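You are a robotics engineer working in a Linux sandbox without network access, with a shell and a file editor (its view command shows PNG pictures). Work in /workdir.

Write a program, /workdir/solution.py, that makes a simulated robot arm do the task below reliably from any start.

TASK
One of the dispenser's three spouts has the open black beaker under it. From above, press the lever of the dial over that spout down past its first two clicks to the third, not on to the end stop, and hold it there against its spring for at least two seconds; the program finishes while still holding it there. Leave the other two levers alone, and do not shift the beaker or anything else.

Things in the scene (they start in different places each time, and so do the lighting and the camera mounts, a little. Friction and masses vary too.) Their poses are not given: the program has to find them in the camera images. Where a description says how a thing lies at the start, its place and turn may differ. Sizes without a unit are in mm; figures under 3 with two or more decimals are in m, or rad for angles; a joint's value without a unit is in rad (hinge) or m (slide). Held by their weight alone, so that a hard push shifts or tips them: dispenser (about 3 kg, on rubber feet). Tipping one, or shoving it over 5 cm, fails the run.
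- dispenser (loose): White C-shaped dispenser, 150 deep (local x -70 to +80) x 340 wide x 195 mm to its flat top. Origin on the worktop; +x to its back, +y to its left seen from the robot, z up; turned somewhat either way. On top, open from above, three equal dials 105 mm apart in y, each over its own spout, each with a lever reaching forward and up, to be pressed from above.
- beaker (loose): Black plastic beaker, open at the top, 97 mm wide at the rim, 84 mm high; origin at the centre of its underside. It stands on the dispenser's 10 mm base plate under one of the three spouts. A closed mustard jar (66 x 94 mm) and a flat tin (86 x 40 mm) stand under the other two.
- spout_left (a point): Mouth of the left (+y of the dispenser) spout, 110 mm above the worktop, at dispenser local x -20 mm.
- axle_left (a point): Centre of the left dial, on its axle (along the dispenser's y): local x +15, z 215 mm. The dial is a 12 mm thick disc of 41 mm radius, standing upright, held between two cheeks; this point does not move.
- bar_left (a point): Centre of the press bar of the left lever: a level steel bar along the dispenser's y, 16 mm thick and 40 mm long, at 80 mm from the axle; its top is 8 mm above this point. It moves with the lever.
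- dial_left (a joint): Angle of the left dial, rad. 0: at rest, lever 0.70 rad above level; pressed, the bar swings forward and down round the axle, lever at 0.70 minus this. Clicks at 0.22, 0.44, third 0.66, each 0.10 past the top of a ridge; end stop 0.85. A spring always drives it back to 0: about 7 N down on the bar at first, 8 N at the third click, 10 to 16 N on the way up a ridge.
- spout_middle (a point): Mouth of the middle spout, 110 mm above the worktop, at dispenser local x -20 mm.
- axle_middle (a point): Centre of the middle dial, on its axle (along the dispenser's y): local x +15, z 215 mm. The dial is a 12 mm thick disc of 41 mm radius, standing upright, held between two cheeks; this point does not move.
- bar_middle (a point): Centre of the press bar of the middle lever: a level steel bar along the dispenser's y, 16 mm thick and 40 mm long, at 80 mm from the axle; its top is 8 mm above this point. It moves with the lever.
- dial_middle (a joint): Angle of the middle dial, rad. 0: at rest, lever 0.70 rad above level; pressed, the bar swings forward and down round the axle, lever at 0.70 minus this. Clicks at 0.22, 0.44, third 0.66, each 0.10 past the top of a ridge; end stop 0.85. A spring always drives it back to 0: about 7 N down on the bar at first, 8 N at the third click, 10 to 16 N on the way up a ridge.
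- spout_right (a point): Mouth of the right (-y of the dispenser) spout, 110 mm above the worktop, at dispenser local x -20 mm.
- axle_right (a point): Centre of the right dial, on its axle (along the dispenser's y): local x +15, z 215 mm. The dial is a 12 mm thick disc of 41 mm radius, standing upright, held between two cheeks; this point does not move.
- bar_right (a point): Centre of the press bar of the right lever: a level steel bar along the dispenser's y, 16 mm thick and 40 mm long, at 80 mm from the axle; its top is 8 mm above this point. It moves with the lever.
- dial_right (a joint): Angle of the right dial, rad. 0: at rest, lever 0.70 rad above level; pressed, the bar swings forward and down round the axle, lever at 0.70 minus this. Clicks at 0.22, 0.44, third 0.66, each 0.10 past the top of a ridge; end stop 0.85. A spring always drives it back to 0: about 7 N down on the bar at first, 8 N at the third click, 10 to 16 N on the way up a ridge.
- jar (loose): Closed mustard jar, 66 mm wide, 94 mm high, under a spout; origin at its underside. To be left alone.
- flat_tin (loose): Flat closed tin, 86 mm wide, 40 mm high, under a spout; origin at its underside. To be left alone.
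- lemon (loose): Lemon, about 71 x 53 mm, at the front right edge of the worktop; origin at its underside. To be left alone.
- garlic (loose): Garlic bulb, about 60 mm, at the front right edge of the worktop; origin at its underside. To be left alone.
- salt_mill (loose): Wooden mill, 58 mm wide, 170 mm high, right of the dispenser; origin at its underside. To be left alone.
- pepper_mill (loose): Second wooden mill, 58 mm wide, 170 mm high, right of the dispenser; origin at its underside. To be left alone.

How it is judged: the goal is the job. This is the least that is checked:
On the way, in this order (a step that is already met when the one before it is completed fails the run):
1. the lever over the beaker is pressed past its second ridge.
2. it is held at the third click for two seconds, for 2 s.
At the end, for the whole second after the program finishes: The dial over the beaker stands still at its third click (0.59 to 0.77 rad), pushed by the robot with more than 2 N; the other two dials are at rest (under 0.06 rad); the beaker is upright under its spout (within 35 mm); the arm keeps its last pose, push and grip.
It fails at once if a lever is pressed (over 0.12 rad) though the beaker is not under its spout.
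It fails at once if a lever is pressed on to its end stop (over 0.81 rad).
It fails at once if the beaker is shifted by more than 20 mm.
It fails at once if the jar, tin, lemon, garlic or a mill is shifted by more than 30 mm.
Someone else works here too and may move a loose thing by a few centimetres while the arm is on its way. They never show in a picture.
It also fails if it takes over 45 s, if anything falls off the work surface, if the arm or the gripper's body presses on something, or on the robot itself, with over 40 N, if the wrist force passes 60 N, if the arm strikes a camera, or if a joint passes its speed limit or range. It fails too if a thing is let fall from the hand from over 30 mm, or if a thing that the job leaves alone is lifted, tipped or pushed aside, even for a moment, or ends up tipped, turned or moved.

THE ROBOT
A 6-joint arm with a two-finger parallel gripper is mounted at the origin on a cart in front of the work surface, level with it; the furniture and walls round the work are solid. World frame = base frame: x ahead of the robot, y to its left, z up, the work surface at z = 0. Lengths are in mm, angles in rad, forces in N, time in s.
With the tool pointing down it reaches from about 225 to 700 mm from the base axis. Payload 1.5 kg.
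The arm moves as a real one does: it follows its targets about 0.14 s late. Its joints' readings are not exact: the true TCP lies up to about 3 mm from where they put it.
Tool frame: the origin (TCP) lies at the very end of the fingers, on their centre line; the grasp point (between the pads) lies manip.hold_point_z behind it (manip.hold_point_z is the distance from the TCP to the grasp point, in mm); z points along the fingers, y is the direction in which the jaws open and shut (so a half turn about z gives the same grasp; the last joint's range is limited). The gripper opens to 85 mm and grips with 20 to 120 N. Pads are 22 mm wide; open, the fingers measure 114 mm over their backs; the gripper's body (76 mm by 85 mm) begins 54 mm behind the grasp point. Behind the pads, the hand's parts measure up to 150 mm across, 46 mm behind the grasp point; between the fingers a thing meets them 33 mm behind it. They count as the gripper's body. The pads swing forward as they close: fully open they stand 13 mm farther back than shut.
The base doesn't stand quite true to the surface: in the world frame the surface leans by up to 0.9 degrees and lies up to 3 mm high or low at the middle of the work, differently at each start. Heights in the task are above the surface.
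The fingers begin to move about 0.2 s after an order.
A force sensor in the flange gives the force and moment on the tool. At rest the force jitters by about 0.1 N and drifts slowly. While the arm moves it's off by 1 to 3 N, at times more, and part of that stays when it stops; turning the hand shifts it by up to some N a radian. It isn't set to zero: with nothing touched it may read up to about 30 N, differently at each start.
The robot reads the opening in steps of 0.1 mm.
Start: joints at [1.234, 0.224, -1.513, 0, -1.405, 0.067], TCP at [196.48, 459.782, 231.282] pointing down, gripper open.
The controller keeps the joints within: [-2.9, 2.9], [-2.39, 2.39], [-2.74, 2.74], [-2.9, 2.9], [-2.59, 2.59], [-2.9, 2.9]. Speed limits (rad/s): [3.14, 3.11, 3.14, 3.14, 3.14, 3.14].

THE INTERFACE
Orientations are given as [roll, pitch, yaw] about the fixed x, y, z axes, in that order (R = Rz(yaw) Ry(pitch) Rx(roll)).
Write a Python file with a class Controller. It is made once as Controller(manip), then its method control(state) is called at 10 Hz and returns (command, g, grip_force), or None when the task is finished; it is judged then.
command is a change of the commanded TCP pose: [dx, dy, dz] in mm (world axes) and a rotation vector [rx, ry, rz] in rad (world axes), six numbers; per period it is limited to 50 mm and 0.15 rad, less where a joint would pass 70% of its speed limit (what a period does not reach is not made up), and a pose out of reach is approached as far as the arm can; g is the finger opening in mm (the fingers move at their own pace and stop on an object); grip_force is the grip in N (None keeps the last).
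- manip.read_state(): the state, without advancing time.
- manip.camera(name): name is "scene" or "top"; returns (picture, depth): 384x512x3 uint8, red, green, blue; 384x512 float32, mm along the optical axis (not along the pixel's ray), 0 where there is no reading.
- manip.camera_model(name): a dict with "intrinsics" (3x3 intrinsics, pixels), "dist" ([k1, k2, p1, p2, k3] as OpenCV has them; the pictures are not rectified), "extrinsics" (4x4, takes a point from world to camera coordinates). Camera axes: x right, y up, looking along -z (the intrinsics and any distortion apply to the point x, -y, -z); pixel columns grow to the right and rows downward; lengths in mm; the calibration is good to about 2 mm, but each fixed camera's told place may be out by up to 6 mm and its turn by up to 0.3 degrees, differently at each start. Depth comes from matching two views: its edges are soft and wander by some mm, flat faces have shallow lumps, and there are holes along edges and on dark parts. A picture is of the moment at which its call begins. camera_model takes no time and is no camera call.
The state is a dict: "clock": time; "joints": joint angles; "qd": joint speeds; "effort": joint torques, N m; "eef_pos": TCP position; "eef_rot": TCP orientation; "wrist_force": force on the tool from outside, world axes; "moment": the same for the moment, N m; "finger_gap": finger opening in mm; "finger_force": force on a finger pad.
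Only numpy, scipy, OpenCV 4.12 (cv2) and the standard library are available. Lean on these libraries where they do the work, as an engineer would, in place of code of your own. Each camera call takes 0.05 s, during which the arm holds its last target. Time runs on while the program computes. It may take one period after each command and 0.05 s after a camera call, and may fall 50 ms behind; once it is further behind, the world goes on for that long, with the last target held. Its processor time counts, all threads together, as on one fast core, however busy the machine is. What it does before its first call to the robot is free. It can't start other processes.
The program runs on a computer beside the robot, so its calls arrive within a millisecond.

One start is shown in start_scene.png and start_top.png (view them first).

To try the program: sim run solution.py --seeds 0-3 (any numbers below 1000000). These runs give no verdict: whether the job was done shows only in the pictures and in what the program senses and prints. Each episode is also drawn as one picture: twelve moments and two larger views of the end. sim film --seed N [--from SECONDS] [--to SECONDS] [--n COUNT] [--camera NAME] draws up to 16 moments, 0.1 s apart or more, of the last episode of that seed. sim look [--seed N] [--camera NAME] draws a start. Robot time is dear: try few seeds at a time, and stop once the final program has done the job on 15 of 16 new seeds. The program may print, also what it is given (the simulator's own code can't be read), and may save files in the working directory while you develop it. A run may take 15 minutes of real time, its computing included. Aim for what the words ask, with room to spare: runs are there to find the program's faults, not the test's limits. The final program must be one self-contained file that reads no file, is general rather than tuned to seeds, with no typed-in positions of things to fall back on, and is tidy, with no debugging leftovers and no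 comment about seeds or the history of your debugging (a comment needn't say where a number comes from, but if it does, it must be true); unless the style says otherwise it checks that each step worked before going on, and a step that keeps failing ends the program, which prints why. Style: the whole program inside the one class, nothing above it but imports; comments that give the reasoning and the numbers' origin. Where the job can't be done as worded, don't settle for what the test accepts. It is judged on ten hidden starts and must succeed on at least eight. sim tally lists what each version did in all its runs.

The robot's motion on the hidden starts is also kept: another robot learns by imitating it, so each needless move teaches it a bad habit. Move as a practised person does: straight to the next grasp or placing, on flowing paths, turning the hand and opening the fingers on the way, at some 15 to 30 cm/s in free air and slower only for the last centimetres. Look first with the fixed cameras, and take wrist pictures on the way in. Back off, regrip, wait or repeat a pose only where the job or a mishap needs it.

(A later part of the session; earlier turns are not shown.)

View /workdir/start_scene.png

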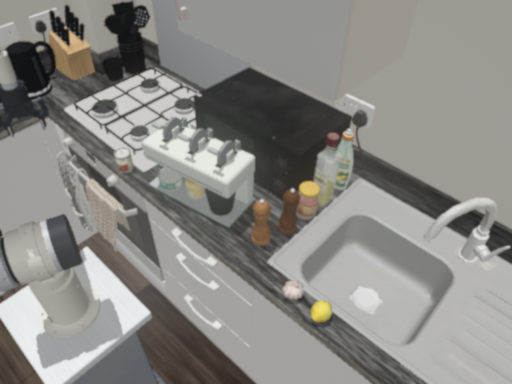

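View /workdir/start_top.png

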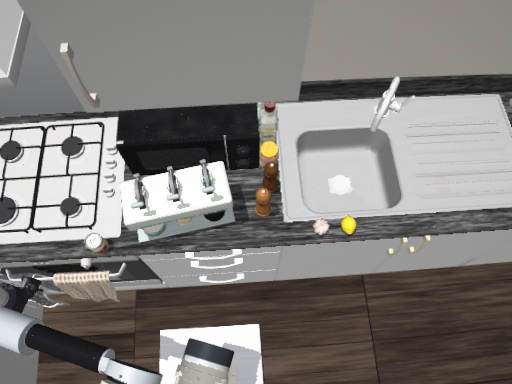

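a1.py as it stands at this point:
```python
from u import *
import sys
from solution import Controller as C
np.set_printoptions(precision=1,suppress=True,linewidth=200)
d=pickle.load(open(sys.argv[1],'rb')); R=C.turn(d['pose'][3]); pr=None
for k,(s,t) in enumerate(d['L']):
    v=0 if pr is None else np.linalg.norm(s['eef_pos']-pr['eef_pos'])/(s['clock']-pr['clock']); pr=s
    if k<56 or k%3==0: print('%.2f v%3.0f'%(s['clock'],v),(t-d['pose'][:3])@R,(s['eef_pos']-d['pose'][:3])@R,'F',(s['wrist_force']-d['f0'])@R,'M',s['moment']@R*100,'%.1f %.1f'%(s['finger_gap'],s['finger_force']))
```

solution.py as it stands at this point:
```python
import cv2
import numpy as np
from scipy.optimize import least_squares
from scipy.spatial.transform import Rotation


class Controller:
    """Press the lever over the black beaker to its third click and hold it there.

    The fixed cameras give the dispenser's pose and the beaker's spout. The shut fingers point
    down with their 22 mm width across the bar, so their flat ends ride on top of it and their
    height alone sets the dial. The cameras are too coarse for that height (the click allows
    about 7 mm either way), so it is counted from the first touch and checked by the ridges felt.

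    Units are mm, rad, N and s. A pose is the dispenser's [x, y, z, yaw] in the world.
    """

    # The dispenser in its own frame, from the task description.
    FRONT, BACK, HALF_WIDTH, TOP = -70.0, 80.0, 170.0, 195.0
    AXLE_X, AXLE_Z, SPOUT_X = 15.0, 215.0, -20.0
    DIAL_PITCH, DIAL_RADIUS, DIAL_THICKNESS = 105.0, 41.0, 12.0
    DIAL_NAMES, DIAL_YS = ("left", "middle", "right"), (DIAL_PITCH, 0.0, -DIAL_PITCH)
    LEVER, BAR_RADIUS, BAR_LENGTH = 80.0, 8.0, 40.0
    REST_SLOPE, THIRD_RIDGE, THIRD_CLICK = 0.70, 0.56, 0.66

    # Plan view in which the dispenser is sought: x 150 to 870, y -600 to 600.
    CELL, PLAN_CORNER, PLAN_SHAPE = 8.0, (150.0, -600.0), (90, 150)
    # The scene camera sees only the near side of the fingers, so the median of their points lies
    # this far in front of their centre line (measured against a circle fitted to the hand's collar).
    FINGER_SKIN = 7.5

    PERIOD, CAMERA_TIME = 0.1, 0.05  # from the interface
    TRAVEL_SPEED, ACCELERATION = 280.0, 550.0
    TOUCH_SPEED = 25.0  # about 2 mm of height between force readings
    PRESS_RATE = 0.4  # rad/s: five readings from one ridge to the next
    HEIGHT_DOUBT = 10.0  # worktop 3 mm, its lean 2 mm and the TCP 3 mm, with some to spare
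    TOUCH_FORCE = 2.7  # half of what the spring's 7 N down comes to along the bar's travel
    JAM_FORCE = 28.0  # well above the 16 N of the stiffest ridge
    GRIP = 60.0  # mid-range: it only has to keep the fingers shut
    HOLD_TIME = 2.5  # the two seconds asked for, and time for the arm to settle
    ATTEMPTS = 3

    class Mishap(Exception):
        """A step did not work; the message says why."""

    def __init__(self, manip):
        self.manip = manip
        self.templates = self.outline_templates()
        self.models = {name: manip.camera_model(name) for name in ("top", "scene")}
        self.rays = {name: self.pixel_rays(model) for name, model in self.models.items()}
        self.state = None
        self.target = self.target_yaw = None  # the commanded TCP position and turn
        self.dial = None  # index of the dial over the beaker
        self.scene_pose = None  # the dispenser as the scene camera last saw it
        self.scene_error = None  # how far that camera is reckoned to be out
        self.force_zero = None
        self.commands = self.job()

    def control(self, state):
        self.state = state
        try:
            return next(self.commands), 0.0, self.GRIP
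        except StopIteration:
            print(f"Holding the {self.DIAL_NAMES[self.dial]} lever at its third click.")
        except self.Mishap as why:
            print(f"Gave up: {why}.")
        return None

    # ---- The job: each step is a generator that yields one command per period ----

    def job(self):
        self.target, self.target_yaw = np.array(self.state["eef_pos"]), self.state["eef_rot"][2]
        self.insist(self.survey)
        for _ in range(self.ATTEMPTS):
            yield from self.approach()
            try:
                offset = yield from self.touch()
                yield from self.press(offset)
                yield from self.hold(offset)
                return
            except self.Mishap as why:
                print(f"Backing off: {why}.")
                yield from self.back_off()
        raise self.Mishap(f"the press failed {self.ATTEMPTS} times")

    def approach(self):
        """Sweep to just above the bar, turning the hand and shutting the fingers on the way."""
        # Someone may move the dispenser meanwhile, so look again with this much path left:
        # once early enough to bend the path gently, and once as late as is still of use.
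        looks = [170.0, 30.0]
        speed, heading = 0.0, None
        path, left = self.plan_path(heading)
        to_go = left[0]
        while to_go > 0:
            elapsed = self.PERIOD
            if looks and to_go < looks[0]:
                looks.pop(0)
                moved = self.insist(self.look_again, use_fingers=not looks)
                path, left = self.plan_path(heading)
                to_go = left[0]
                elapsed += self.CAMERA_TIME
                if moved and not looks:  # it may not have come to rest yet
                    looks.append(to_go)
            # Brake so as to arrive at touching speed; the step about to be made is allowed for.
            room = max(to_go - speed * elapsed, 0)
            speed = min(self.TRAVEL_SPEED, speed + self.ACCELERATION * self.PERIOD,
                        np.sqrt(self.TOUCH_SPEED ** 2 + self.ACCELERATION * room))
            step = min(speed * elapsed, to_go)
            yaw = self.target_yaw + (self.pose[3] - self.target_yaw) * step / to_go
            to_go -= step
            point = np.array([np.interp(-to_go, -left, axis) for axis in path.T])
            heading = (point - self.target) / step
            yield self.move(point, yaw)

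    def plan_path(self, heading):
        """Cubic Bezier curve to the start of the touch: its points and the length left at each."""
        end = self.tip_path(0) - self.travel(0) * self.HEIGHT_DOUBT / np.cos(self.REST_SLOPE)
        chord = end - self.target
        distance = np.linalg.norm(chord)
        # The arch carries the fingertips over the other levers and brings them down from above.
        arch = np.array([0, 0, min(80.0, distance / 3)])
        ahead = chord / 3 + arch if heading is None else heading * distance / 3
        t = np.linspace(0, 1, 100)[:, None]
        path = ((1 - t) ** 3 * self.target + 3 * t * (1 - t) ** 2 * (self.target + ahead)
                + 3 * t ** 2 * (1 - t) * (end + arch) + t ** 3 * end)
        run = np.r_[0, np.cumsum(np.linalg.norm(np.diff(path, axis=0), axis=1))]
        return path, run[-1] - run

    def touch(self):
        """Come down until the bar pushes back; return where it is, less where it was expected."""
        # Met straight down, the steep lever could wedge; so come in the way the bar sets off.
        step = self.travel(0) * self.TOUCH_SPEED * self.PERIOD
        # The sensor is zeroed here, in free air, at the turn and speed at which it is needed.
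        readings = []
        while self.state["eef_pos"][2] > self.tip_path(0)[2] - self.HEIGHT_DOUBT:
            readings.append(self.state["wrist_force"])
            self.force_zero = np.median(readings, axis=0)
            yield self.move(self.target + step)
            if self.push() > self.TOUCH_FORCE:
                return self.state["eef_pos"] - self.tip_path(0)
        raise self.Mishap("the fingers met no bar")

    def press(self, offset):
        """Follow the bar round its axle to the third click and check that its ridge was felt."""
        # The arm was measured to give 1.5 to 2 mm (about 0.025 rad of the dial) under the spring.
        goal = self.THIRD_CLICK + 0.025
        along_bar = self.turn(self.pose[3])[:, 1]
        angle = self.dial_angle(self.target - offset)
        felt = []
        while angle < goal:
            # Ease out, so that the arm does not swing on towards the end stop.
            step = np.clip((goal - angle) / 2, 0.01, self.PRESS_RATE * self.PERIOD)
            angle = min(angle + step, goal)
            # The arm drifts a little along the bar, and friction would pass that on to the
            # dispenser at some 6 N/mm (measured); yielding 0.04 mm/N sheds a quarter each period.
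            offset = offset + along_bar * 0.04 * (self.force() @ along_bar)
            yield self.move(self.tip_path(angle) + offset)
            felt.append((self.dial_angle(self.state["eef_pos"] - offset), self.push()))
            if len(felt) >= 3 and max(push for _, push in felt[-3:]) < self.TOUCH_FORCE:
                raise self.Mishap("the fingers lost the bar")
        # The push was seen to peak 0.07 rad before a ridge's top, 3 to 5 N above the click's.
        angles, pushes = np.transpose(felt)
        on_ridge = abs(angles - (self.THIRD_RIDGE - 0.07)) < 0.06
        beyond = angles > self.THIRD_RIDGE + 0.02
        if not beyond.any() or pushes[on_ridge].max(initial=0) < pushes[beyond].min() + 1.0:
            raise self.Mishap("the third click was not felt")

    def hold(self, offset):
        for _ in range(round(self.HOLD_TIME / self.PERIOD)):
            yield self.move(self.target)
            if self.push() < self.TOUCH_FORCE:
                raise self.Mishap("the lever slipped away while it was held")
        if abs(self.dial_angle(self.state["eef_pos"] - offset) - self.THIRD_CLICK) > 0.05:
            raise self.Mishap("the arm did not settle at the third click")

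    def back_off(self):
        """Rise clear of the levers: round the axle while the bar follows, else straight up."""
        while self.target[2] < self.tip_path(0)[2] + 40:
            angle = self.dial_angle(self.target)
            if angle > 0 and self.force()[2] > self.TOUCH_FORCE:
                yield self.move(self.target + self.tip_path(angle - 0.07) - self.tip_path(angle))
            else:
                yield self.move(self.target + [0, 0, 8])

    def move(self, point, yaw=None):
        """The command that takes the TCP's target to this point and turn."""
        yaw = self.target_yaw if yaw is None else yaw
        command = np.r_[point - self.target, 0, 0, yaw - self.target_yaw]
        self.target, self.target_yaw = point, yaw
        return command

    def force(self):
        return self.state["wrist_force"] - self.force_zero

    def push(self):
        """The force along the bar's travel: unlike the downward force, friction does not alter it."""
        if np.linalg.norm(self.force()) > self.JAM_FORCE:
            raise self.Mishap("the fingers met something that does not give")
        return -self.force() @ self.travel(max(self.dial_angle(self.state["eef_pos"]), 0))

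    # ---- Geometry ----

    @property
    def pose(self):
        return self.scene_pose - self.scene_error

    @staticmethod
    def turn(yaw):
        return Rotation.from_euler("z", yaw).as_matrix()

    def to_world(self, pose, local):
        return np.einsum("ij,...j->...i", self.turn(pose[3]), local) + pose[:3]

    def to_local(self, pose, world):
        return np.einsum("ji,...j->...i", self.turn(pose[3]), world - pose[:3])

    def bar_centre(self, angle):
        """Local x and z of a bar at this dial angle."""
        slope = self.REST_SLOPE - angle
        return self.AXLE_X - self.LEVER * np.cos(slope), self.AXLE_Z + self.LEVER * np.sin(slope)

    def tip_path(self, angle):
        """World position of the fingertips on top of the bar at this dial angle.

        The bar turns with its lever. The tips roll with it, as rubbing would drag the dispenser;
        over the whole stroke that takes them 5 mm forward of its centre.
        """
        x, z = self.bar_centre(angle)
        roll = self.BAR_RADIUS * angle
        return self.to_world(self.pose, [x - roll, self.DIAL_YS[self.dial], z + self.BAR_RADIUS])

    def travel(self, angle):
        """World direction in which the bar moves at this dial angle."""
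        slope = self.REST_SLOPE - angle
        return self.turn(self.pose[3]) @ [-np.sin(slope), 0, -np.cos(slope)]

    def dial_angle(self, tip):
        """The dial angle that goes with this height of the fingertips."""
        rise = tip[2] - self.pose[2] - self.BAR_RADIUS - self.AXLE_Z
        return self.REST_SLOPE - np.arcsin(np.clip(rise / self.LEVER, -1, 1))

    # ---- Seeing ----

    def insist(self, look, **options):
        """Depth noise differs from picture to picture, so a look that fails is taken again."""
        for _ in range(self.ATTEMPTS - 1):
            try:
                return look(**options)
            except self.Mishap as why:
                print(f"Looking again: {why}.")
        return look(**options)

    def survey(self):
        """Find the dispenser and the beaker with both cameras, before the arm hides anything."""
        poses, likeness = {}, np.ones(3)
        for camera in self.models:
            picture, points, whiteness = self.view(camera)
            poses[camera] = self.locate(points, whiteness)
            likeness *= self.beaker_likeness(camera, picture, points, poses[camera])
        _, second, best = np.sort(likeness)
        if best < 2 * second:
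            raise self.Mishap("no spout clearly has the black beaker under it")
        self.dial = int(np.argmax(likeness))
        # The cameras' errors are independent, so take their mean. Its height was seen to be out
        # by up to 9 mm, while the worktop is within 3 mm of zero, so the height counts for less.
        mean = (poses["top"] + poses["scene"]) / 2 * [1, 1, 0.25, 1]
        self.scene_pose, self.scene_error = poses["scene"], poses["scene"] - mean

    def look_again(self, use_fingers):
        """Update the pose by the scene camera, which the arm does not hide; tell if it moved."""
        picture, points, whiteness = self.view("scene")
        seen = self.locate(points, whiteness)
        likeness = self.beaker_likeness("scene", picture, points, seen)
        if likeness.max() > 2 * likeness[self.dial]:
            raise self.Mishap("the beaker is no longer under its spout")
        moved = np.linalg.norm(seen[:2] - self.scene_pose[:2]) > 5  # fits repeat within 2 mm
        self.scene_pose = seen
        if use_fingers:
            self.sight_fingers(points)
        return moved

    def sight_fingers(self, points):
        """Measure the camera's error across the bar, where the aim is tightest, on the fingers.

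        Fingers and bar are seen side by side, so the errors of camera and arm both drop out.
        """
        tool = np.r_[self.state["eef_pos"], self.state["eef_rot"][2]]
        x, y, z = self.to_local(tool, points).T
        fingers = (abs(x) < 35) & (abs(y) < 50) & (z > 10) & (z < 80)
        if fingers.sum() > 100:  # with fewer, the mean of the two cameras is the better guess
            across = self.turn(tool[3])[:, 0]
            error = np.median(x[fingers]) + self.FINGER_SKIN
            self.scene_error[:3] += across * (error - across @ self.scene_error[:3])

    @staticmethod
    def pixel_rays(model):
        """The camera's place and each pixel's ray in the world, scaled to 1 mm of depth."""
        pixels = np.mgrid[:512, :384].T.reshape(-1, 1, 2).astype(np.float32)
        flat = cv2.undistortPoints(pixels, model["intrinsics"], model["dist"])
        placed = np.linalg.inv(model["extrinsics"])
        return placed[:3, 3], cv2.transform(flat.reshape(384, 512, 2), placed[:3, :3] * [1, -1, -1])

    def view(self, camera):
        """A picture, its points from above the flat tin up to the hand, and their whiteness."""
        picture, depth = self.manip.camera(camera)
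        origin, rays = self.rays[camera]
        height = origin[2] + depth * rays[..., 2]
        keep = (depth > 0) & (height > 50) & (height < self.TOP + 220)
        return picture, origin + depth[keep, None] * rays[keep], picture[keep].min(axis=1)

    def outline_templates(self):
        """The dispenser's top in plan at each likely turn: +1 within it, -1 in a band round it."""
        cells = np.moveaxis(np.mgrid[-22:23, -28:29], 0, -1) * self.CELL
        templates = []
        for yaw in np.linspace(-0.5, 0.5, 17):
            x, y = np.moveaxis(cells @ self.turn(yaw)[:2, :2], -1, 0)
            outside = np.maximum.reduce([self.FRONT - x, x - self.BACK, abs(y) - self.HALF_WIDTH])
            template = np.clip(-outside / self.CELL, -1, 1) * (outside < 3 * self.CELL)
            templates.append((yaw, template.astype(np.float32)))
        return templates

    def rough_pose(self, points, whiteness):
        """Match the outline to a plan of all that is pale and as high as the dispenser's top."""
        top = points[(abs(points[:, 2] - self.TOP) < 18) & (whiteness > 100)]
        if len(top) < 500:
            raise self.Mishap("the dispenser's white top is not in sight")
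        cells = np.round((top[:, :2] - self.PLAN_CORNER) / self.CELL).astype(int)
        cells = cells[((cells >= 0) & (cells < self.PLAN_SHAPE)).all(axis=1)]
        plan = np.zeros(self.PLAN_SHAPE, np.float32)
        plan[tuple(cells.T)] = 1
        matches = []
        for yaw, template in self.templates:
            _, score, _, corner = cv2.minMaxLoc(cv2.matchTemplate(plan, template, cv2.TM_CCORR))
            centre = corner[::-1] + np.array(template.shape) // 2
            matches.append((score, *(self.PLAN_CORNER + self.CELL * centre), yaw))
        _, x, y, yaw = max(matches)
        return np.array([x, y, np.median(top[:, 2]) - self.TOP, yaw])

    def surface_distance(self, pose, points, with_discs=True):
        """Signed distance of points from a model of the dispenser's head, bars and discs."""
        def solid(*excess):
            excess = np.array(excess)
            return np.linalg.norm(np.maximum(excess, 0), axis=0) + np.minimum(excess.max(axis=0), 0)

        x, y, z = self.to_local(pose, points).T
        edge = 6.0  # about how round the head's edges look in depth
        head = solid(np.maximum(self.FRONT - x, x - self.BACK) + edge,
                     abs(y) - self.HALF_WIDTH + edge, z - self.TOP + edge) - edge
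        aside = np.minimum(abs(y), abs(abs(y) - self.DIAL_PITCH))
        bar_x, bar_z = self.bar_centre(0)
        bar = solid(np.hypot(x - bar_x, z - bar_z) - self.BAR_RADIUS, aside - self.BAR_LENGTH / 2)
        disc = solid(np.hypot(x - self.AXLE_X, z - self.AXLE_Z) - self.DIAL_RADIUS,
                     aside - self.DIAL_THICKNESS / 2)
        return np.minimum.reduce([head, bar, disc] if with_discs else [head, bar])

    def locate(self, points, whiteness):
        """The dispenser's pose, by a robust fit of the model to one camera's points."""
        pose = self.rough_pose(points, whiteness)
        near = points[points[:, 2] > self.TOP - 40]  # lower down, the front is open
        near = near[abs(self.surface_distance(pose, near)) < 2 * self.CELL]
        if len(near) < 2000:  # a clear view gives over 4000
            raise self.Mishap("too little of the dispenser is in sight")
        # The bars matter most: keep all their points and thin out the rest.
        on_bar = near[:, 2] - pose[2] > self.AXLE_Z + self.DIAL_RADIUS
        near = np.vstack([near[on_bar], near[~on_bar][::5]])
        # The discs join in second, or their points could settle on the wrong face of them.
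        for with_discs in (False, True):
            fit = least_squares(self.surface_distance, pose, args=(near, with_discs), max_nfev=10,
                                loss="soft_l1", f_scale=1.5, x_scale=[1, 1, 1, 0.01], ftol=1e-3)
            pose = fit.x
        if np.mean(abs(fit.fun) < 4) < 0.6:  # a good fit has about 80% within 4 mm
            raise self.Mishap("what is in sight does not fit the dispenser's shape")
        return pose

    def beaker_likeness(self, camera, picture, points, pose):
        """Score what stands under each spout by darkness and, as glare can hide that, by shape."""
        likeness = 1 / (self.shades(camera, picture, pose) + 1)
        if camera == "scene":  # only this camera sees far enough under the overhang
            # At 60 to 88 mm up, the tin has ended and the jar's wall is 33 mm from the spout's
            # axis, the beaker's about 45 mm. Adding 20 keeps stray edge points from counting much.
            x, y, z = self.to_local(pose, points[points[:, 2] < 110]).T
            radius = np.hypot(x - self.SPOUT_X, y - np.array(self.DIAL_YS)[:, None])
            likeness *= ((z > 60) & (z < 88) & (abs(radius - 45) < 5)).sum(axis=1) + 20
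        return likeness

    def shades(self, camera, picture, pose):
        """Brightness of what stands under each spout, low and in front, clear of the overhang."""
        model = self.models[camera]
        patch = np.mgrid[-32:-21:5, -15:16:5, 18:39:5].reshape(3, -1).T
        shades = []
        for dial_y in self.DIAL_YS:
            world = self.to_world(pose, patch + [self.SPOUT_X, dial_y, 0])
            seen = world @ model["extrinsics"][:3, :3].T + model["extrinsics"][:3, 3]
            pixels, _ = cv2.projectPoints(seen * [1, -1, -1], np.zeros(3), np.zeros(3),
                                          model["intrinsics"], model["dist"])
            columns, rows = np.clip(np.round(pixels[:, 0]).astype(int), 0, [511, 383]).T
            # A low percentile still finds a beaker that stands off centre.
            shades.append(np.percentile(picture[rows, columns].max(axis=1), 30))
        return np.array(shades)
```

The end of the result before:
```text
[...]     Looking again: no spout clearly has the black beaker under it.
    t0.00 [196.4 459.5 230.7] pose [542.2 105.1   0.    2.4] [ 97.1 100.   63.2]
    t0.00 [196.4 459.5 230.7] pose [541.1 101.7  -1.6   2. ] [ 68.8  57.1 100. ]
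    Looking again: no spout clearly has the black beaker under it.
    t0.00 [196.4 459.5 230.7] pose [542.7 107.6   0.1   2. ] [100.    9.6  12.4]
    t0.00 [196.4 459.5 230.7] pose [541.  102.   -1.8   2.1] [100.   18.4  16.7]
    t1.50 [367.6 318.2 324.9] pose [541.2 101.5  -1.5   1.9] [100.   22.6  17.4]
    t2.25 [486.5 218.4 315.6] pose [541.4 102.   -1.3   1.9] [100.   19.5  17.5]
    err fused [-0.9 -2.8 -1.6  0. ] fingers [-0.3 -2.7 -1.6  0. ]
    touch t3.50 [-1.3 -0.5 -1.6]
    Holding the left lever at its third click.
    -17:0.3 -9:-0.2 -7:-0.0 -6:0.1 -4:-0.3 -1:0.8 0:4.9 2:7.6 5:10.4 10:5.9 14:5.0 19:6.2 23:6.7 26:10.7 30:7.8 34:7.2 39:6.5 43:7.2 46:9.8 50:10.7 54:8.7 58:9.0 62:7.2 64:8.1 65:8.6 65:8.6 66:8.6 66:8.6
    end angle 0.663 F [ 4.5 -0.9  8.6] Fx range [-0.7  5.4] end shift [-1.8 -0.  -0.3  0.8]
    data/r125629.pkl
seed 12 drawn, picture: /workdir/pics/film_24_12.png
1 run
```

```bash
cd /workdir; python3 - <<'E'
s=open('solution.py').read()
s=s.replace("if likeness.max() > 2 * likeness[self.dial]:","if likeness.max() > 3 * likeness[self.dial]:  # the beaker was seen to win by 4 or more")
open('solution.py','w').write(s)
E
cat > inj.txt <<'E'

B2=Controller
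class Controller(B2):
    n=0
    def survey(s):
        super().survey(); s.scene_pose=s.scene_pose+SHIFT
    def look_again(s,**k):
        m=super().look_again(**k); s.n+=1
        if s.n<=N: s.scene_pose=s.scene_pose+SHIFT; return False
        return m
E
(cat solution.py wrap.txt inj.txt; echo "N=1;SHIFT=[-25,-25,0,.08]") > inj.py; sim run inj.py --seeds 8;  python3 a1.py data/r124850.pkl | sed -n 18,42p | cut -c1-85
(cat solution.py wrap.txt inj.txt; echo "N=2;SHIFT=[0,40,0,0]") > inj.py; sim run inj.py --seeds 12
```

```text
seed 8: ran (9.6 s)
  peaks (forces smoothed over 0.04 s; joint_speed as a share of its limit): {'wrist_N': 12.2, 'joint_speed': 0.21}
  printed:
    t0.00 [196.4 459.5 230.7] pose [535.2  58.8   2.3  -2.7] [ 11.1 100.   12.5]
    t0.00 [196.4 459.5 230.7] pose [541.7  60.5  -3.   -1.8] [  8.4 100.    6.6]
    t1.70 [379.5 176.1 327.3] pose [542.1  59.8  -2.6  -1.6] [  7.2 100.    7.7]
    t2.45 [463.5  46.2 314.4] pose [541.7  60.3  -2.8  -1.6] [  7.  100.    6.8]
    err fused [ 3.3  0.8 -2.9  0. ] fingers [ 4.1  0.9 -2.9  0. ]
    t2.60 [471.8  39.2 305.2] pose [542.   60.   -2.2  -1.5] [  6.1 100.    7. ]
    err fused [ 4.1  0.9 -2.9  0. ] fingers [ 3.4  0.9 -2.9  0. ]
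    touch t3.85 [0.1 0.4 0.1]
    Holding the middle lever at its third click.
    -21:-0.3 -19:0.3 -10:-0.6 -6:-0.1 -4:0.4 -2:0.5 0:5.2 2:6.7 5:10.1 9:7.3 14:5.9 18:5.7 22:6.8 25:9.7 29:10.8 33:7.3 38:7.9 42:7.3 46:8.4 49:12.9 53:9.0 57:8.9 61:8.7 63:8.1 64:8.0 65:8.5 65:8.8 65:8.8
    end angle 0.659 F [-0.2 -0.3  8.9] Fx range [-0.7  3.4] end shift [-1.4 -0.7 -0.3  0.4]
    data/r124850.pkl
seed 8 drawn, picture: /workdir/pics/film_25_8.png
1 run
1.85 v237 [-104.9   32.7  327.6] [-142.7   82.5  328.8] F [-1.8 -1.5 -0.7] M [ 8.5 13
1.95 v271 [-93.3  16.3 325.4] [-127.    60.4  329.9] F [ 0.8 -2.5  0.6] M [ 0.8  6.8 
2.05 v258 [-83.4   2.2 321.7] [-112.2   39.2  329.5] F [-0.6 -2.2 -2. ] M [-0.3  7.4 
2.15 v213 [-75.3  -9.4 316.6] [-100.9   21.2  327.6] F [ 0.4 -2.7 -0.3] M [ 1.6  7.6 
2.25 v180 [-69.1 -18.2 310.1] [-92.    6.  324.5] F [ 0.6 -0.6 -0.2] M [ 1.1  8.6 -9.
2.35 v158 [-65.  -24.  302.9] [-83.1  -6.3 319.9] F [ 0.6 -1.5  0.5] M [ 1.5  8.2 -7.
2.45 v139 [-51.2 -16.4 295.3] [-74.6 -15.5 313.7] F [ 0.1 -1.  -0.2] M [ 1.6  7.5 -9.
2.60 v 95 [-44.8 -10.2 292.8] [-66.1 -22.2 304.5] F [-1.2 -1.9 -0.9] M [-1.1 13.9 -8.
2.75 v 99 [-40.4  -4.2 290.5] [-53.6 -19.3 297. ] F [-1.8 -0.8 -0.8] M [ 2.6  7.1 -8.
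2.85 v 84 [-39.  -2. 289.] [-47.4 -14.4 294. ] F [-0.7 -1.7 -0.4] M [ 4.9  7.6 -8.8] 
2.95 v 79 [-37.8  -0.1 285.5] [-42.5  -8.6 291.7] F [ 0.4 -0.5 -0.6] M [ 6.2  7.2 -8.
3.05 v 55 [-37.8   0.  284.5] [-39.8  -4.3 289.7] F [-1.4 -1.1  0.2] M [ 7.   8.  -8.
3.15 v 39 [-39.4   0.  282.6] [-38.3  -1.5 287.4] F [-0.5  0.4  0. ] M [ 6.8  7.6 -8.
3.25 v 19 [-41.    0.  280.7] [-37.2  -0.2 286.6] F [-0.2 -0.2 -0.2] M [ 6.3  8.6 -7.
3.35 v 14 [-42.6   0.  278.8] [-36.6   0.5 285.5] F [0.4 0.  0. ] M [ 6.   6.2 -8.5] 
3.45 v 52 [-44.2   0.  276.9] [-38.9   0.5 280.8] F [-0.7  0.5 -0.1] M [ 4.7  7.6 -9.
3.55 v 35 [-45.8   0.  275. ] [-41.3   0.4 278.3] F [-0.   0.3 -0.1] M [ 4.8  7.6 -8.
3.65 v 21 [-47.4   0.  273.1] [-43.2   0.4 277.3] F [ 0.2 -0.   0.4] M [ 5.2  7.4 -8.
3.75 v 22 [-49.    0.  271.2] [-44.9   0.3 275.9] F [ 0.6 -0.1  0.1] M [ 4.9  7.8 -7.
3.85 v 17 [-51.5   0.3 268.6] [-46.1   0.4 274.6] F [ 2.2 -0.8  5. ] M [ -4.5 -20.7  
3.95 v 20 [-53.6   0.3 265.9] [-47.5   0.4 273.2] F [ 3.4 -0.4  5.8] M [ -9.5 -40.6 -
4.05 v 26 [-55.6   0.3 263.1] [-49.3   0.5 271.3] F [ 3.3 -1.5 10.2] M [-32.7 -54.2  
4.15 v 34 [-57.5   0.2 260.3] [-51.5   0.5 268.7] F [ 3.1 -2.   6.8] M [-28.9 -57.   
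4.25 v 40 [-59.2   0.1 257.5] [-53.9   0.4 265.5] F [ 2.7 -1.5  5.3] M [-21.3 -41.1  
4.35 v 36 [-60.9   0.1 254.6] [-56.    0.4 262.6] F [ 2.1 -0.4  5.3] M [-11.3 -32.2  
seed 12: ran (11.85 s)
  peaks (forces smoothed over 0.04 s; joint_speed as a share of its limit): {'wrist_N': 11.76, 'joint_speed': 0.18}
  printed:
    t0.00 [196.4 459.5 230.7] pose [541.9 106.8  -0.4   2.2] [100.   10.4  11.5]
    t0.00 [196.4 459.5 230.7] pose [540.9 101.8  -1.5   2.6] [100.   20.4  21.6]
    t1.20 [354.9 348.9 321.9] pose [541.  101.8  -1.3   2.2] [100.   20.2  22.1]
    t1.95 [483.4 257.8 316.5] pose [540.9 102.4  -1.7   2.2] [100.   21.1  21.6]
    err fused [-0.5 -2.5 -1.3  0. ] fingers [-0.1 -2.4 -1.3  0. ]
    Backing off: the fingers met no bar.
    t4.50 [478.8 248.  305.6] pose [540.8 101.5  -1.6   2.1] [100.   18.9  19.9]
    t4.85 [484.8 236.2 317.7] pose [540.8 100.9  -1.8   2.3] [100.   20.2  17. ]
    err fused [-0.1 -2.4 -1.3  0. ] fingers [-0.6 -2.5 -1.3  0. ]
    touch t6.10 [ 0.3 -0.9 -0.3]
    Holding the left lever at its third click.
    -21:0.0 -14:-0.5 -7:-0.8 -4:0.1 -3:-0.1 -2:0.1 0:5.9 1:5.5 5:8.8 8:7.0 13:6.5 17:5.6 22:6.7 25:10.0 29:9.6 33:8.2 37:8.2 41:7.3 45:7.8 49:12.4 52:10.6 57:10.1 61:8.0 63:8.3 64:7.7 65:8.7 66:8.9 66:8.8
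    end angle 0.661 F [ 2.6 -1.   9. ] Fx range [-0.2  3.9] end shift [-1.1  0.4  0.5  1. ]
    data/r125629.pkl
seed 12 drawn, picture: /workdir/pics/film_26_12.png
1 run
```

```bash
cd /workdir; python3 - <<'E'
s=open('solution.py').read()
a="""so take their mean. Its height was seen to be out
        # by up to 9 mm, while the worktop is within 3 mm of zero, so the height counts for less."""
assert a in s
s=s.replace(a,"""so take their mean. Its height was seen to stray
        # up to 9 mm from zero, where the worktop strays only about 3 mm, so that counts for less.""")
s=s.replace("The force along the bar's travel: unlike the downward force, friction does not alter it.","The force along the bar's travel, which friction at the fingertips does not alter.")
s=s.replace("(measured against a circle fitted to the hand's collar)","(checked by a circle fit to the hand's collar)")
open('solution.py','w').write(s)
E
awk 'length>100' solution.py; sed -n 60,290p solution.py; sim run solution.py --seeds 100-107
```

```text
        self.state = state
        try:
            return next(self.commands), 0.0, self.GRIP
        except StopIteration:
            print(f"Holding the {self.DIAL_NAMES[self.dial]} lever at its third click.")
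        except self.Mishap as why:
            print(f"Gave up: {why}.")
        return None

    # ---- The job: each step is a generator that yields one command per period ----

    def job(self):
        self.target, self.target_yaw = np.array(self.state["eef_pos"]), self.state["eef_rot"][2]
        self.insist(self.survey)
        for _ in range(self.ATTEMPTS):
            yield from self.approach()
            try:
                offset = yield from self.touch()
                yield from self.press(offset)
                yield from self.hold(offset)
                return
            except self.Mishap as why:
                print(f"Backing off: {why}.")
                yield from self.back_off()
        raise self.Mishap(f"the press failed {self.ATTEMPTS} times")

    def approach(self):
        """Sweep to just above the bar, turning the hand and shutting the fingers on the way."""
        # Someone may move the dispenser meanwhile, so look again with this much path left:
        # once early enough to bend the path gently, and once as late as is still of use.
        looks = [170.0, 30.0]
        speed, heading = 0.0, None
        path, left = self.plan_path(heading)
        to_go = left[0]
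        while to_go > 0:
            elapsed = self.PERIOD
            if looks and to_go < looks[0]:
                looks.pop(0)
                moved = self.insist(self.look_again, use_fingers=not looks)
                path, left = self.plan_path(heading)
                to_go = left[0]
                elapsed += self.CAMERA_TIME
                if moved and not looks:  # it may not have come to rest yet
                    looks.append(to_go)
            # Brake so as to arrive at touching speed; the step about to be made is allowed for.
            room = max(to_go - speed * elapsed, 0)
            speed = min(self.TRAVEL_SPEED, speed + self.ACCELERATION * self.PERIOD,
                        np.sqrt(self.TOUCH_SPEED ** 2 + self.ACCELERATION * room))
            step = min(speed * elapsed, to_go)
            yaw = self.target_yaw + (self.pose[3] - self.target_yaw) * step / to_go
            to_go -= step
            point = np.array([np.interp(-to_go, -left, axis) for axis in path.T])
            heading = (point - self.target) / step
            yield self.move(point, yaw)

    def plan_path(self, heading):
        """Cubic Bezier curve to the start of the touch: its points and the length left at each."""
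        end = self.tip_path(0) - self.travel(0) * self.HEIGHT_DOUBT / np.cos(self.REST_SLOPE)
        chord = end - self.target
        distance = np.linalg.norm(chord)
        # The arch carries the fingertips over the other levers and brings them down from above.
        arch = np.array([0, 0, min(80.0, distance / 3)])
        ahead = chord / 3 + arch if heading is None else heading * distance / 3
        t = np.linspace(0, 1, 100)[:, None]
        path = ((1 - t) ** 3 * self.target + 3 * t * (1 - t) ** 2 * (self.target + ahead)
                + 3 * t ** 2 * (1 - t) * (end + arch) + t ** 3 * end)
        run = np.r_[0, np.cumsum(np.linalg.norm(np.diff(path, axis=0), axis=1))]
        return path, run[-1] - run

    def touch(self):
        """Come down until the bar pushes back; return where it is, less where it was expected."""
        # Met straight down, the steep lever could wedge; so come in the way the bar sets off.
        step = self.travel(0) * self.TOUCH_SPEED * self.PERIOD
        # The sensor is zeroed here, in free air, at the turn and speed at which it is needed.
        readings = []
        while self.state["eef_pos"][2] > self.tip_path(0)[2] - self.HEIGHT_DOUBT:
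            readings.append(self.state["wrist_force"])
            self.force_zero = np.median(readings, axis=0)
            yield self.move(self.target + step)
            if self.push() > self.TOUCH_FORCE:
                return self.state["eef_pos"] - self.tip_path(0)
        raise self.Mishap("the fingers met no bar")

    def press(self, offset):
        """Follow the bar round its axle to the third click and check that its ridge was felt."""
        # The arm was measured to give 1.5 to 2 mm (about 0.025 rad of the dial) under the spring.
        goal = self.THIRD_CLICK + 0.025
        along_bar = self.turn(self.pose[3])[:, 1]
        angle = self.dial_angle(self.target - offset)
        felt = []
        while angle < goal:
            # Ease out, so that the arm does not swing on towards the end stop.
            step = np.clip((goal - angle) / 2, 0.01, self.PRESS_RATE * self.PERIOD)
            angle = min(angle + step, goal)
            # The arm drifts a little along the bar, and friction would pass that on to the
            # dispenser at some 6 N/mm (measured); yielding 0.04 mm/N sheds a quarter each period.
            offset = offset + along_bar * 0.04 * (self.force() @ along_bar)
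            yield self.move(self.tip_path(angle) + offset)
            felt.append((self.dial_angle(self.state["eef_pos"] - offset), self.push()))
            if len(felt) >= 3 and max(push for _, push in felt[-3:]) < self.TOUCH_FORCE:
                raise self.Mishap("the fingers lost the bar")
        # The push was seen to peak 0.07 rad before a ridge's top, 3 to 5 N above the click's.
        angles, pushes = np.transpose(felt)
        on_ridge = abs(angles - (self.THIRD_RIDGE - 0.07)) < 0.06
        beyond = angles > self.THIRD_RIDGE + 0.02
        if not beyond.any() or pushes[on_ridge].max(initial=0) < pushes[beyond].min() + 1.0:
            raise self.Mishap("the third click was not felt")

    def hold(self, offset):
        for _ in range(round(self.HOLD_TIME / self.PERIOD)):
            yield self.move(self.target)
            if self.push() < self.TOUCH_FORCE:
                raise self.Mishap("the lever slipped away while it was held")
        if abs(self.dial_angle(self.state["eef_pos"] - offset) - self.THIRD_CLICK) > 0.05:
            raise self.Mishap("the arm did not settle at the third click")

    def back_off(self):
        """Rise clear of the levers: round the axle while the bar follows, else straight up."""
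        while self.target[2] < self.tip_path(0)[2] + 40:
            angle = self.dial_angle(self.target)
            if angle > 0 and self.force()[2] > self.TOUCH_FORCE:
                yield self.move(self.target + self.tip_path(angle - 0.07) - self.tip_path(angle))
            else:
                yield self.move(self.target + [0, 0, 8])

    def move(self, point, yaw=None):
        """The command that takes the TCP's target to this point and turn."""
        yaw = self.target_yaw if yaw is None else yaw
        command = np.r_[point - self.target, 0, 0, yaw - self.target_yaw]
        self.target, self.target_yaw = point, yaw
        return command

    def force(self):
        return self.state["wrist_force"] - self.force_zero

    def push(self):
        """The force along the bar's travel, which friction at the fingertips does not alter."""
        if np.linalg.norm(self.force()) > self.JAM_FORCE:
            raise self.Mishap("the fingers met something that does not give")
        return -self.force() @ self.travel(max(self.dial_angle(self.state["eef_pos"]), 0))

    # ---- Geometry ----

    @property
    def pose(self):
        return self.scene_pose - self.scene_error

    @staticmethod
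    def turn(yaw):
        return Rotation.from_euler("z", yaw).as_matrix()

    def to_world(self, pose, local):
        return np.einsum("ij,...j->...i", self.turn(pose[3]), local) + pose[:3]

    def to_local(self, pose, world):
        return np.einsum("ji,...j->...i", self.turn(pose[3]), world - pose[:3])

    def bar_centre(self, angle):
        """Local x and z of a bar at this dial angle."""
        slope = self.REST_SLOPE - angle
        return self.AXLE_X - self.LEVER * np.cos(slope), self.AXLE_Z + self.LEVER * np.sin(slope)

    def tip_path(self, angle):
        """World position of the fingertips on top of the bar at this dial angle.

        The bar turns with its lever. The tips roll with it, as rubbing would drag the dispenser;
        over the whole stroke that takes them 5 mm forward of its centre.
        """
        x, z = self.bar_centre(angle)
        roll = self.BAR_RADIUS * angle
        return self.to_world(self.pose, [x - roll, self.DIAL_YS[self.dial], z + self.BAR_RADIUS])

    def travel(self, angle):
        """World direction in which the bar moves at this dial angle."""
        slope = self.REST_SLOPE - angle
        return self.turn(self.pose[3]) @ [-np.sin(slope), 0, -np.cos(slope)]

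    def dial_angle(self, tip):
        """The dial angle that goes with this height of the fingertips."""
        rise = tip[2] - self.pose[2] - self.BAR_RADIUS - self.AXLE_Z
        return self.REST_SLOPE - np.arcsin(np.clip(rise / self.LEVER, -1, 1))

    # ---- Seeing ----

    def insist(self, look, **options):
        """Depth noise differs from picture to picture, so a look that fails is taken again."""
        for _ in range(self.ATTEMPTS - 1):
            try:
                return look(**options)
            except self.Mishap as why:
                print(f"Looking again: {why}.")
        return look(**options)

    def survey(self):
        """Find the dispenser and the beaker with both cameras, before the arm hides anything."""
        poses, likeness = {}, np.ones(3)
        for camera in self.models:
            picture, points, whiteness = self.view(camera)
            poses[camera] = self.locate(points, whiteness)
            likeness *= self.beaker_likeness(camera, picture, points, poses[camera])
        _, second, best = np.sort(likeness)
        if best < 2 * second:
            raise self.Mishap("no spout clearly has the black beaker under it")
        self.dial = int(np.argmax(likeness))
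        # The cameras' errors are independent, so take their mean. Its height was seen to stray
        # up to 9 mm from zero, where the worktop strays only about 3 mm, so that counts for less.
        mean = (poses["top"] + poses["scene"]) / 2 * [1, 1, 0.25, 1]
        self.scene_pose, self.scene_error = poses["scene"], poses["scene"] - mean

    def look_again(self, use_fingers):
        """Update the pose by the scene camera, which the arm does not hide; tell if it moved."""
        picture, points, whiteness = self.view("scene")
        seen = self.locate(points, whiteness)
        likeness = self.beaker_likeness("scene", picture, points, seen)
        if likeness.max() > 3 * likeness[self.dial]:  # the beaker was seen to win by 4 or more
            raise self.Mishap("the beaker is no longer under its spout")
        moved = np.linalg.norm(seen[:2] - self.scene_pose[:2]) > 5  # fits repeat within 2 mm
        self.scene_pose = seen
        if use_fingers:
            self.sight_fingers(points)
        return moved

    def sight_fingers(self, points):
        """Measure the camera's error across the bar, where the aim is tightest, on the fingers.

        Fingers and bar are seen side by side, so the errors of camera and arm both drop out.
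        """
        tool = np.r_[self.state["eef_pos"], self.state["eef_rot"][2]]
        x, y, z = self.to_local(tool, points).T
        fingers = (abs(x) < 35) & (abs(y) < 50) & (z > 10) & (z < 80)
        if fingers.sum() > 100:  # with fewer, the mean of the two cameras is the better guess
seed 100: ran (9.3 s)
  peaks (forces smoothed over 0.04 s; joint_speed as a share of its limit): {'wrist_N': 12.33, 'joint_speed': 0.22}
  printed:
    Holding the middle lever at its third click.
seed 101: ran (9.65 s, 0.05 s of it while the program computed)
  peaks (forces smoothed over 0.04 s; joint_speed as a share of its limit): {'wrist_N': 11.91, 'joint_speed': 0.21}
  printed:
    Holding the right lever at its third click.
seed 102: ran (9.2 s)
  peaks (forces smoothed over 0.04 s; joint_speed as a share of its limit): {'wrist_N': 12.39, 'joint_speed': 0.2}
  printed:
    Holding the middle lever at its third click.
seed 103: ran (9.0 s)
  peaks (forces smoothed over 0.04 s; joint_speed as a share of its limit): {'wrist_N': 11.67, 'joint_speed': 0.19}
  printed:
    Holding the left lever at its third click.
seed 104: ran (9.1 s)
  peaks (forces smoothed over 0.04 s; joint_speed as a share of its limit): {'wrist_N': 13.07, 'joint_speed': 0.21}
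  printed:
    Holding the middle lever at its third click.
seed 105: ran (9.4 s)
  peaks (forces smoothed over 0.04 s; joint_speed as a share of its limit): {'wrist_N': 13.13, 'joint_speed': 0.23}
  printed:
    Holding the right lever at its third click.
seed 106: ran (9.3 s)
  peaks (forces smoothed over 0.04 s; joint_speed as a share of its limit): {'wrist_N': 11.71, 'joint_speed': 0.22}
  printed:
    Holding the middle lever at its third click.
seed 107: ran (8.9 s)
  peaks (forces smoothed over 0.04 s; joint_speed as a share of its limit): {'wrist_N': 12.5, 'joint_speed': 0.2}
  printed:
    Holding the left lever at its third click.
seed 100 drawn, picture: /workdir/pics/film_34_100.png
seed 101 drawn, picture: /workdir/pics/film_34_101.png
seed 102 drawn, picture: /workdir/pics/film_34_102.png
seed 103 drawn, picture: /workdir/pics/film_34_103.png
seed 104 drawn, picture: /workdir/pics/film_34_104.png
seed 105 drawn, picture: /workdir/pics/film_34_105.png
seed 106 drawn, picture: /workdir/pics/film_34_106.png
seed 107 drawn, picture: /workdir/pics/film_34_107.png
8 run
```

```bash
cd /workdir; sim run solution.py --seeds 108-115 | grep -v drawn; python3 - <<'E'
import cv2,glob,numpy as np
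t=[]
for s in range(100,116):
    im=cv2.imread(sorted(glob.glob(f'pics/film_*_{s}.png'))[-1])
    a=np.hstack([im[800:990,130:340],im[770:960,730:940]]); a=cv2.resize(cv2.convertScaleAbs(a,alpha=1.4),None,fx=1.4,fy=1.4,interpolation=cv2.INTER_CUBIC)
    cv2.putText(a,str(s),(4,20),0,.7,(0,255,255),2); t.append(a)
cv2.imwrite('a.png',np.vstack([np.hstack(t[i:i+4]) for i in range(0,16,4)]))
E
sim tally
```

View /workdir/a.png

```text
seed 108: ran (8.8 s)
  peaks (forces smoothed over 0.04 s; joint_speed as a share of its limit): {'wrist_N': 11.99, 'joint_speed': 0.2}
  printed:
    Holding the left lever at its third click.
seed 109: ran (8.9 s)
  peaks (forces smoothed over 0.04 s; joint_speed as a share of its limit): {'wrist_N': 11.89, 'joint_speed': 0.19}
  printed:
    Holding the left lever at its third click.
seed 110: ran (9.2 s)
  peaks (forces smoothed over 0.04 s; joint_speed as a share of its limit): {'wrist_N': 11.87, 'joint_speed': 0.2}
  printed:
    Holding the middle lever at its third click.
seed 111: ran (9.4 s)
  peaks (forces smoothed over 0.04 s; joint_speed as a share of its limit): {'wrist_N': 12.92, 'joint_speed': 0.22}
  printed:
    Holding the right lever at its third click.
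seed 112: ran (9.5 s)
  peaks (forces smoothed over 0.04 s; joint_speed as a share of its limit): {'wrist_N': 11.77, 'joint_speed': 0.21}
  printed:
    Holding the middle lever at its third click.
seed 113: ran (9.5 s)
  peaks (forces smoothed over 0.04 s; joint_speed as a share of its limit): {'wrist_N': 12.62, 'joint_speed': 0.22}
  printed:
    Holding the right lever at its third click.
seed 114: ran (9.3 s)
  peaks (forces smoothed over 0.04 s; joint_speed as a share of its limit): {'wrist_N': 12.58, 'joint_speed': 0.2}
  printed:
    Holding the middle lever at its third click.
seed 115: ran (9.6 s)
  peaks (forces smoothed over 0.04 s; joint_speed as a share of its limit): {'wrist_N': 11.99, 'joint_speed': 0.23}
  printed:
    Holding the right lever at its third click.
8 run
version 1, cap.py: 6 runs, on seeds 0-5; peak wrist force 0 N, highest fall 0 mm, largest shift of a thing to be left alone 1 mm
version 2, exp.py: 2 runs, on seeds 0-1; peak wrist force 14 N, highest fall 0 mm, largest shift of a thing to be left alone 1 mm
version 3, dev.py: 6 runs, on seeds 0-5; peak wrist force 15 N, highest fall 0 mm, largest shift of a thing to be left alone 1 mm
version 4, dev.py: 8 runs, on seeds 6-13; peak wrist force 14 N, highest fall 0 mm, largest shift of a thing to be left alone 1 mm
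version 5, inj.py: 1 runs, on seeds 7; peak wrist force 13 N, highest fall 0 mm, largest shift of a thing to be left alone 1 mm
version 6, inj.py: 1 runs, on seeds 12; peak wrist force 12 N, highest fall 0 mm, largest shift of a thing to be left alone 1 mm
version 7, inj.py: 1 runs, on seeds 8; peak wrist force 12 N, highest fall 0 mm, largest shift of a thing to be left alone 1 mm
version 8, inj.py: 1 runs, on seeds 12; peak wrist force 12 N, highest fall 0 mm, largest shift of a thing to be left alone 1 mm
version 9, solution.py as it stands: 16 runs, on seeds 100-115; peak wrist force 13 N, highest fall 0 mm, largest shift of a thing to be left alone 1 mm
```

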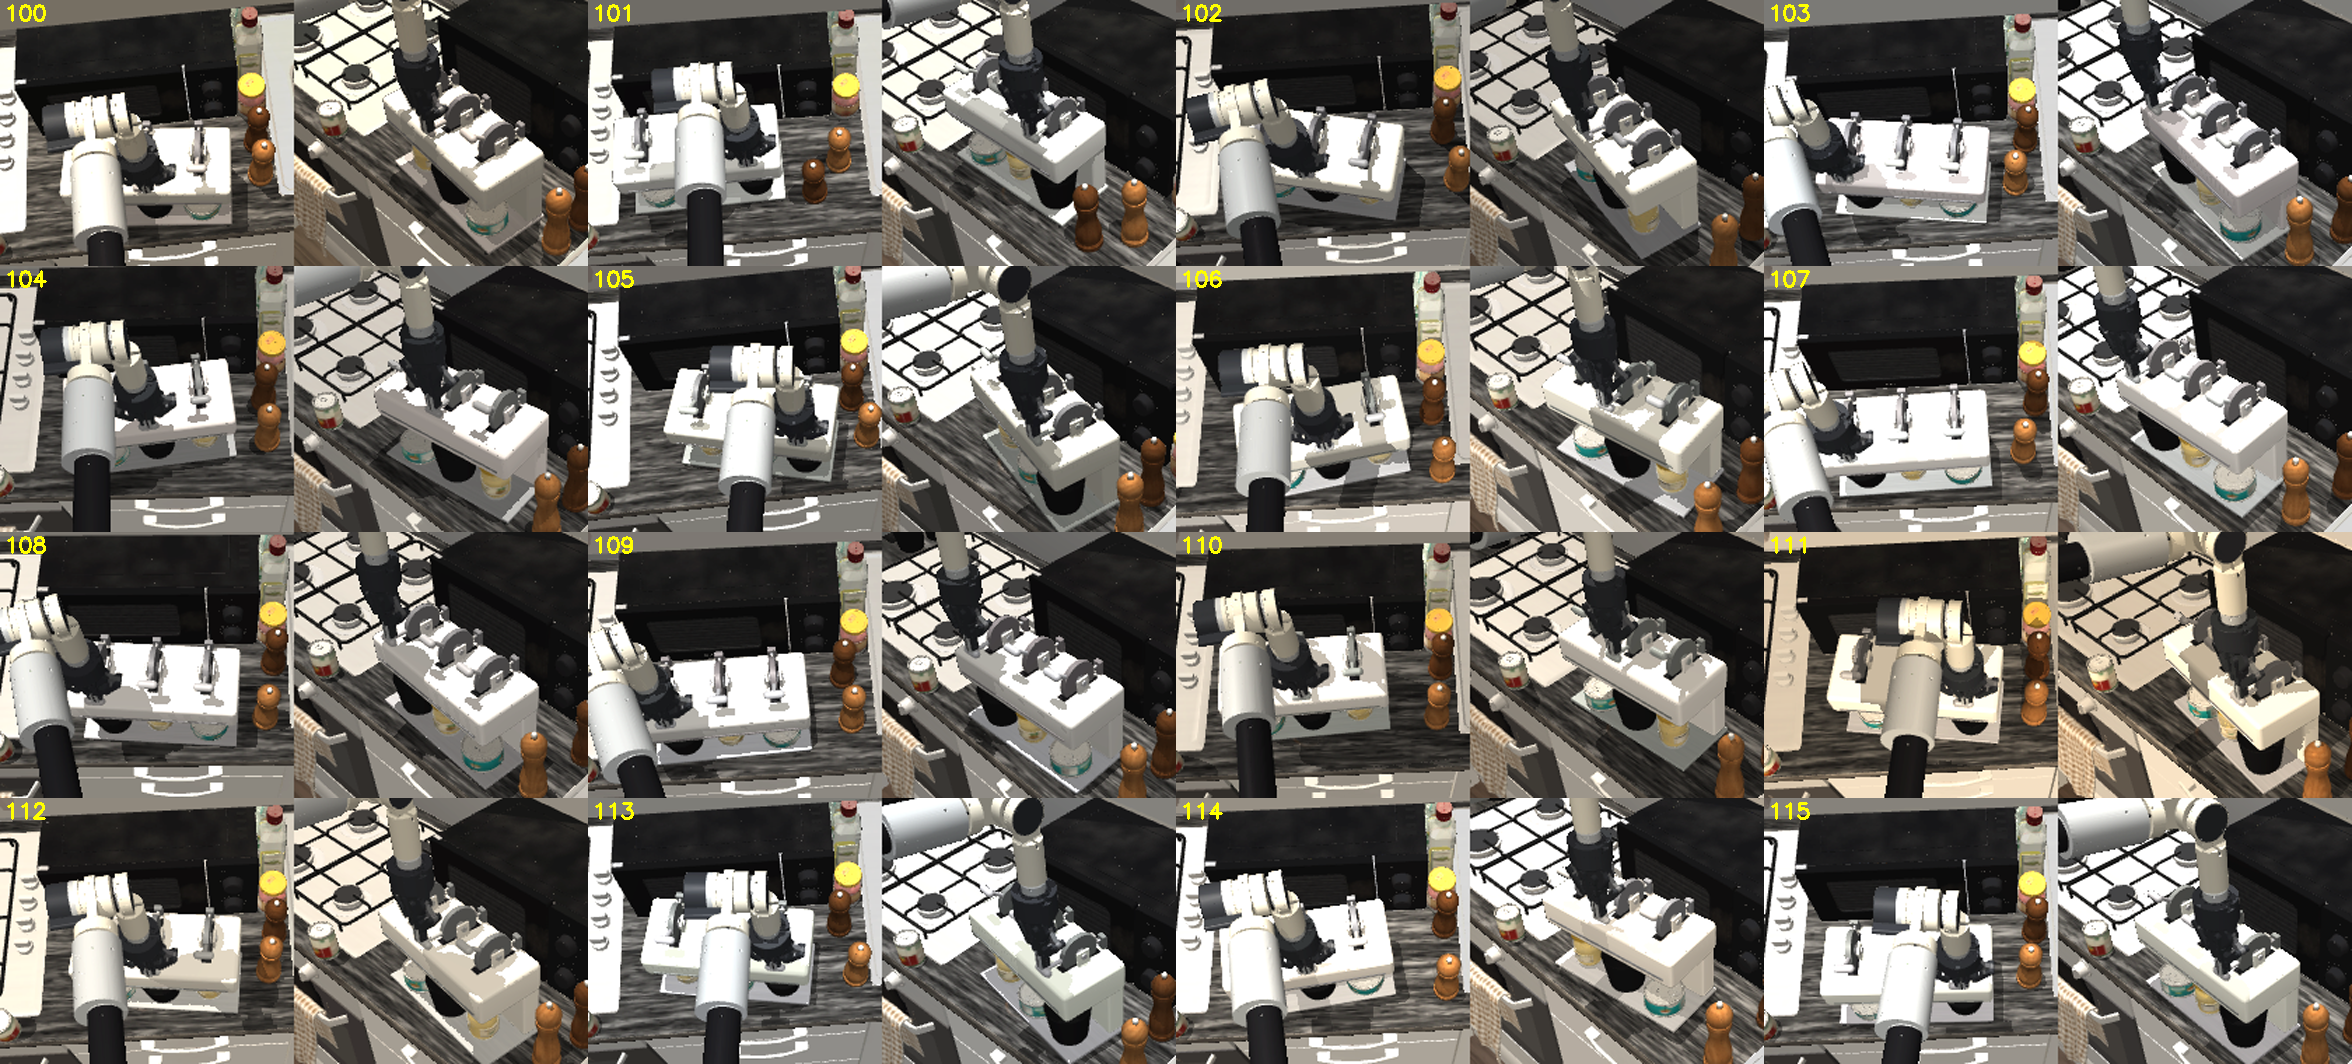

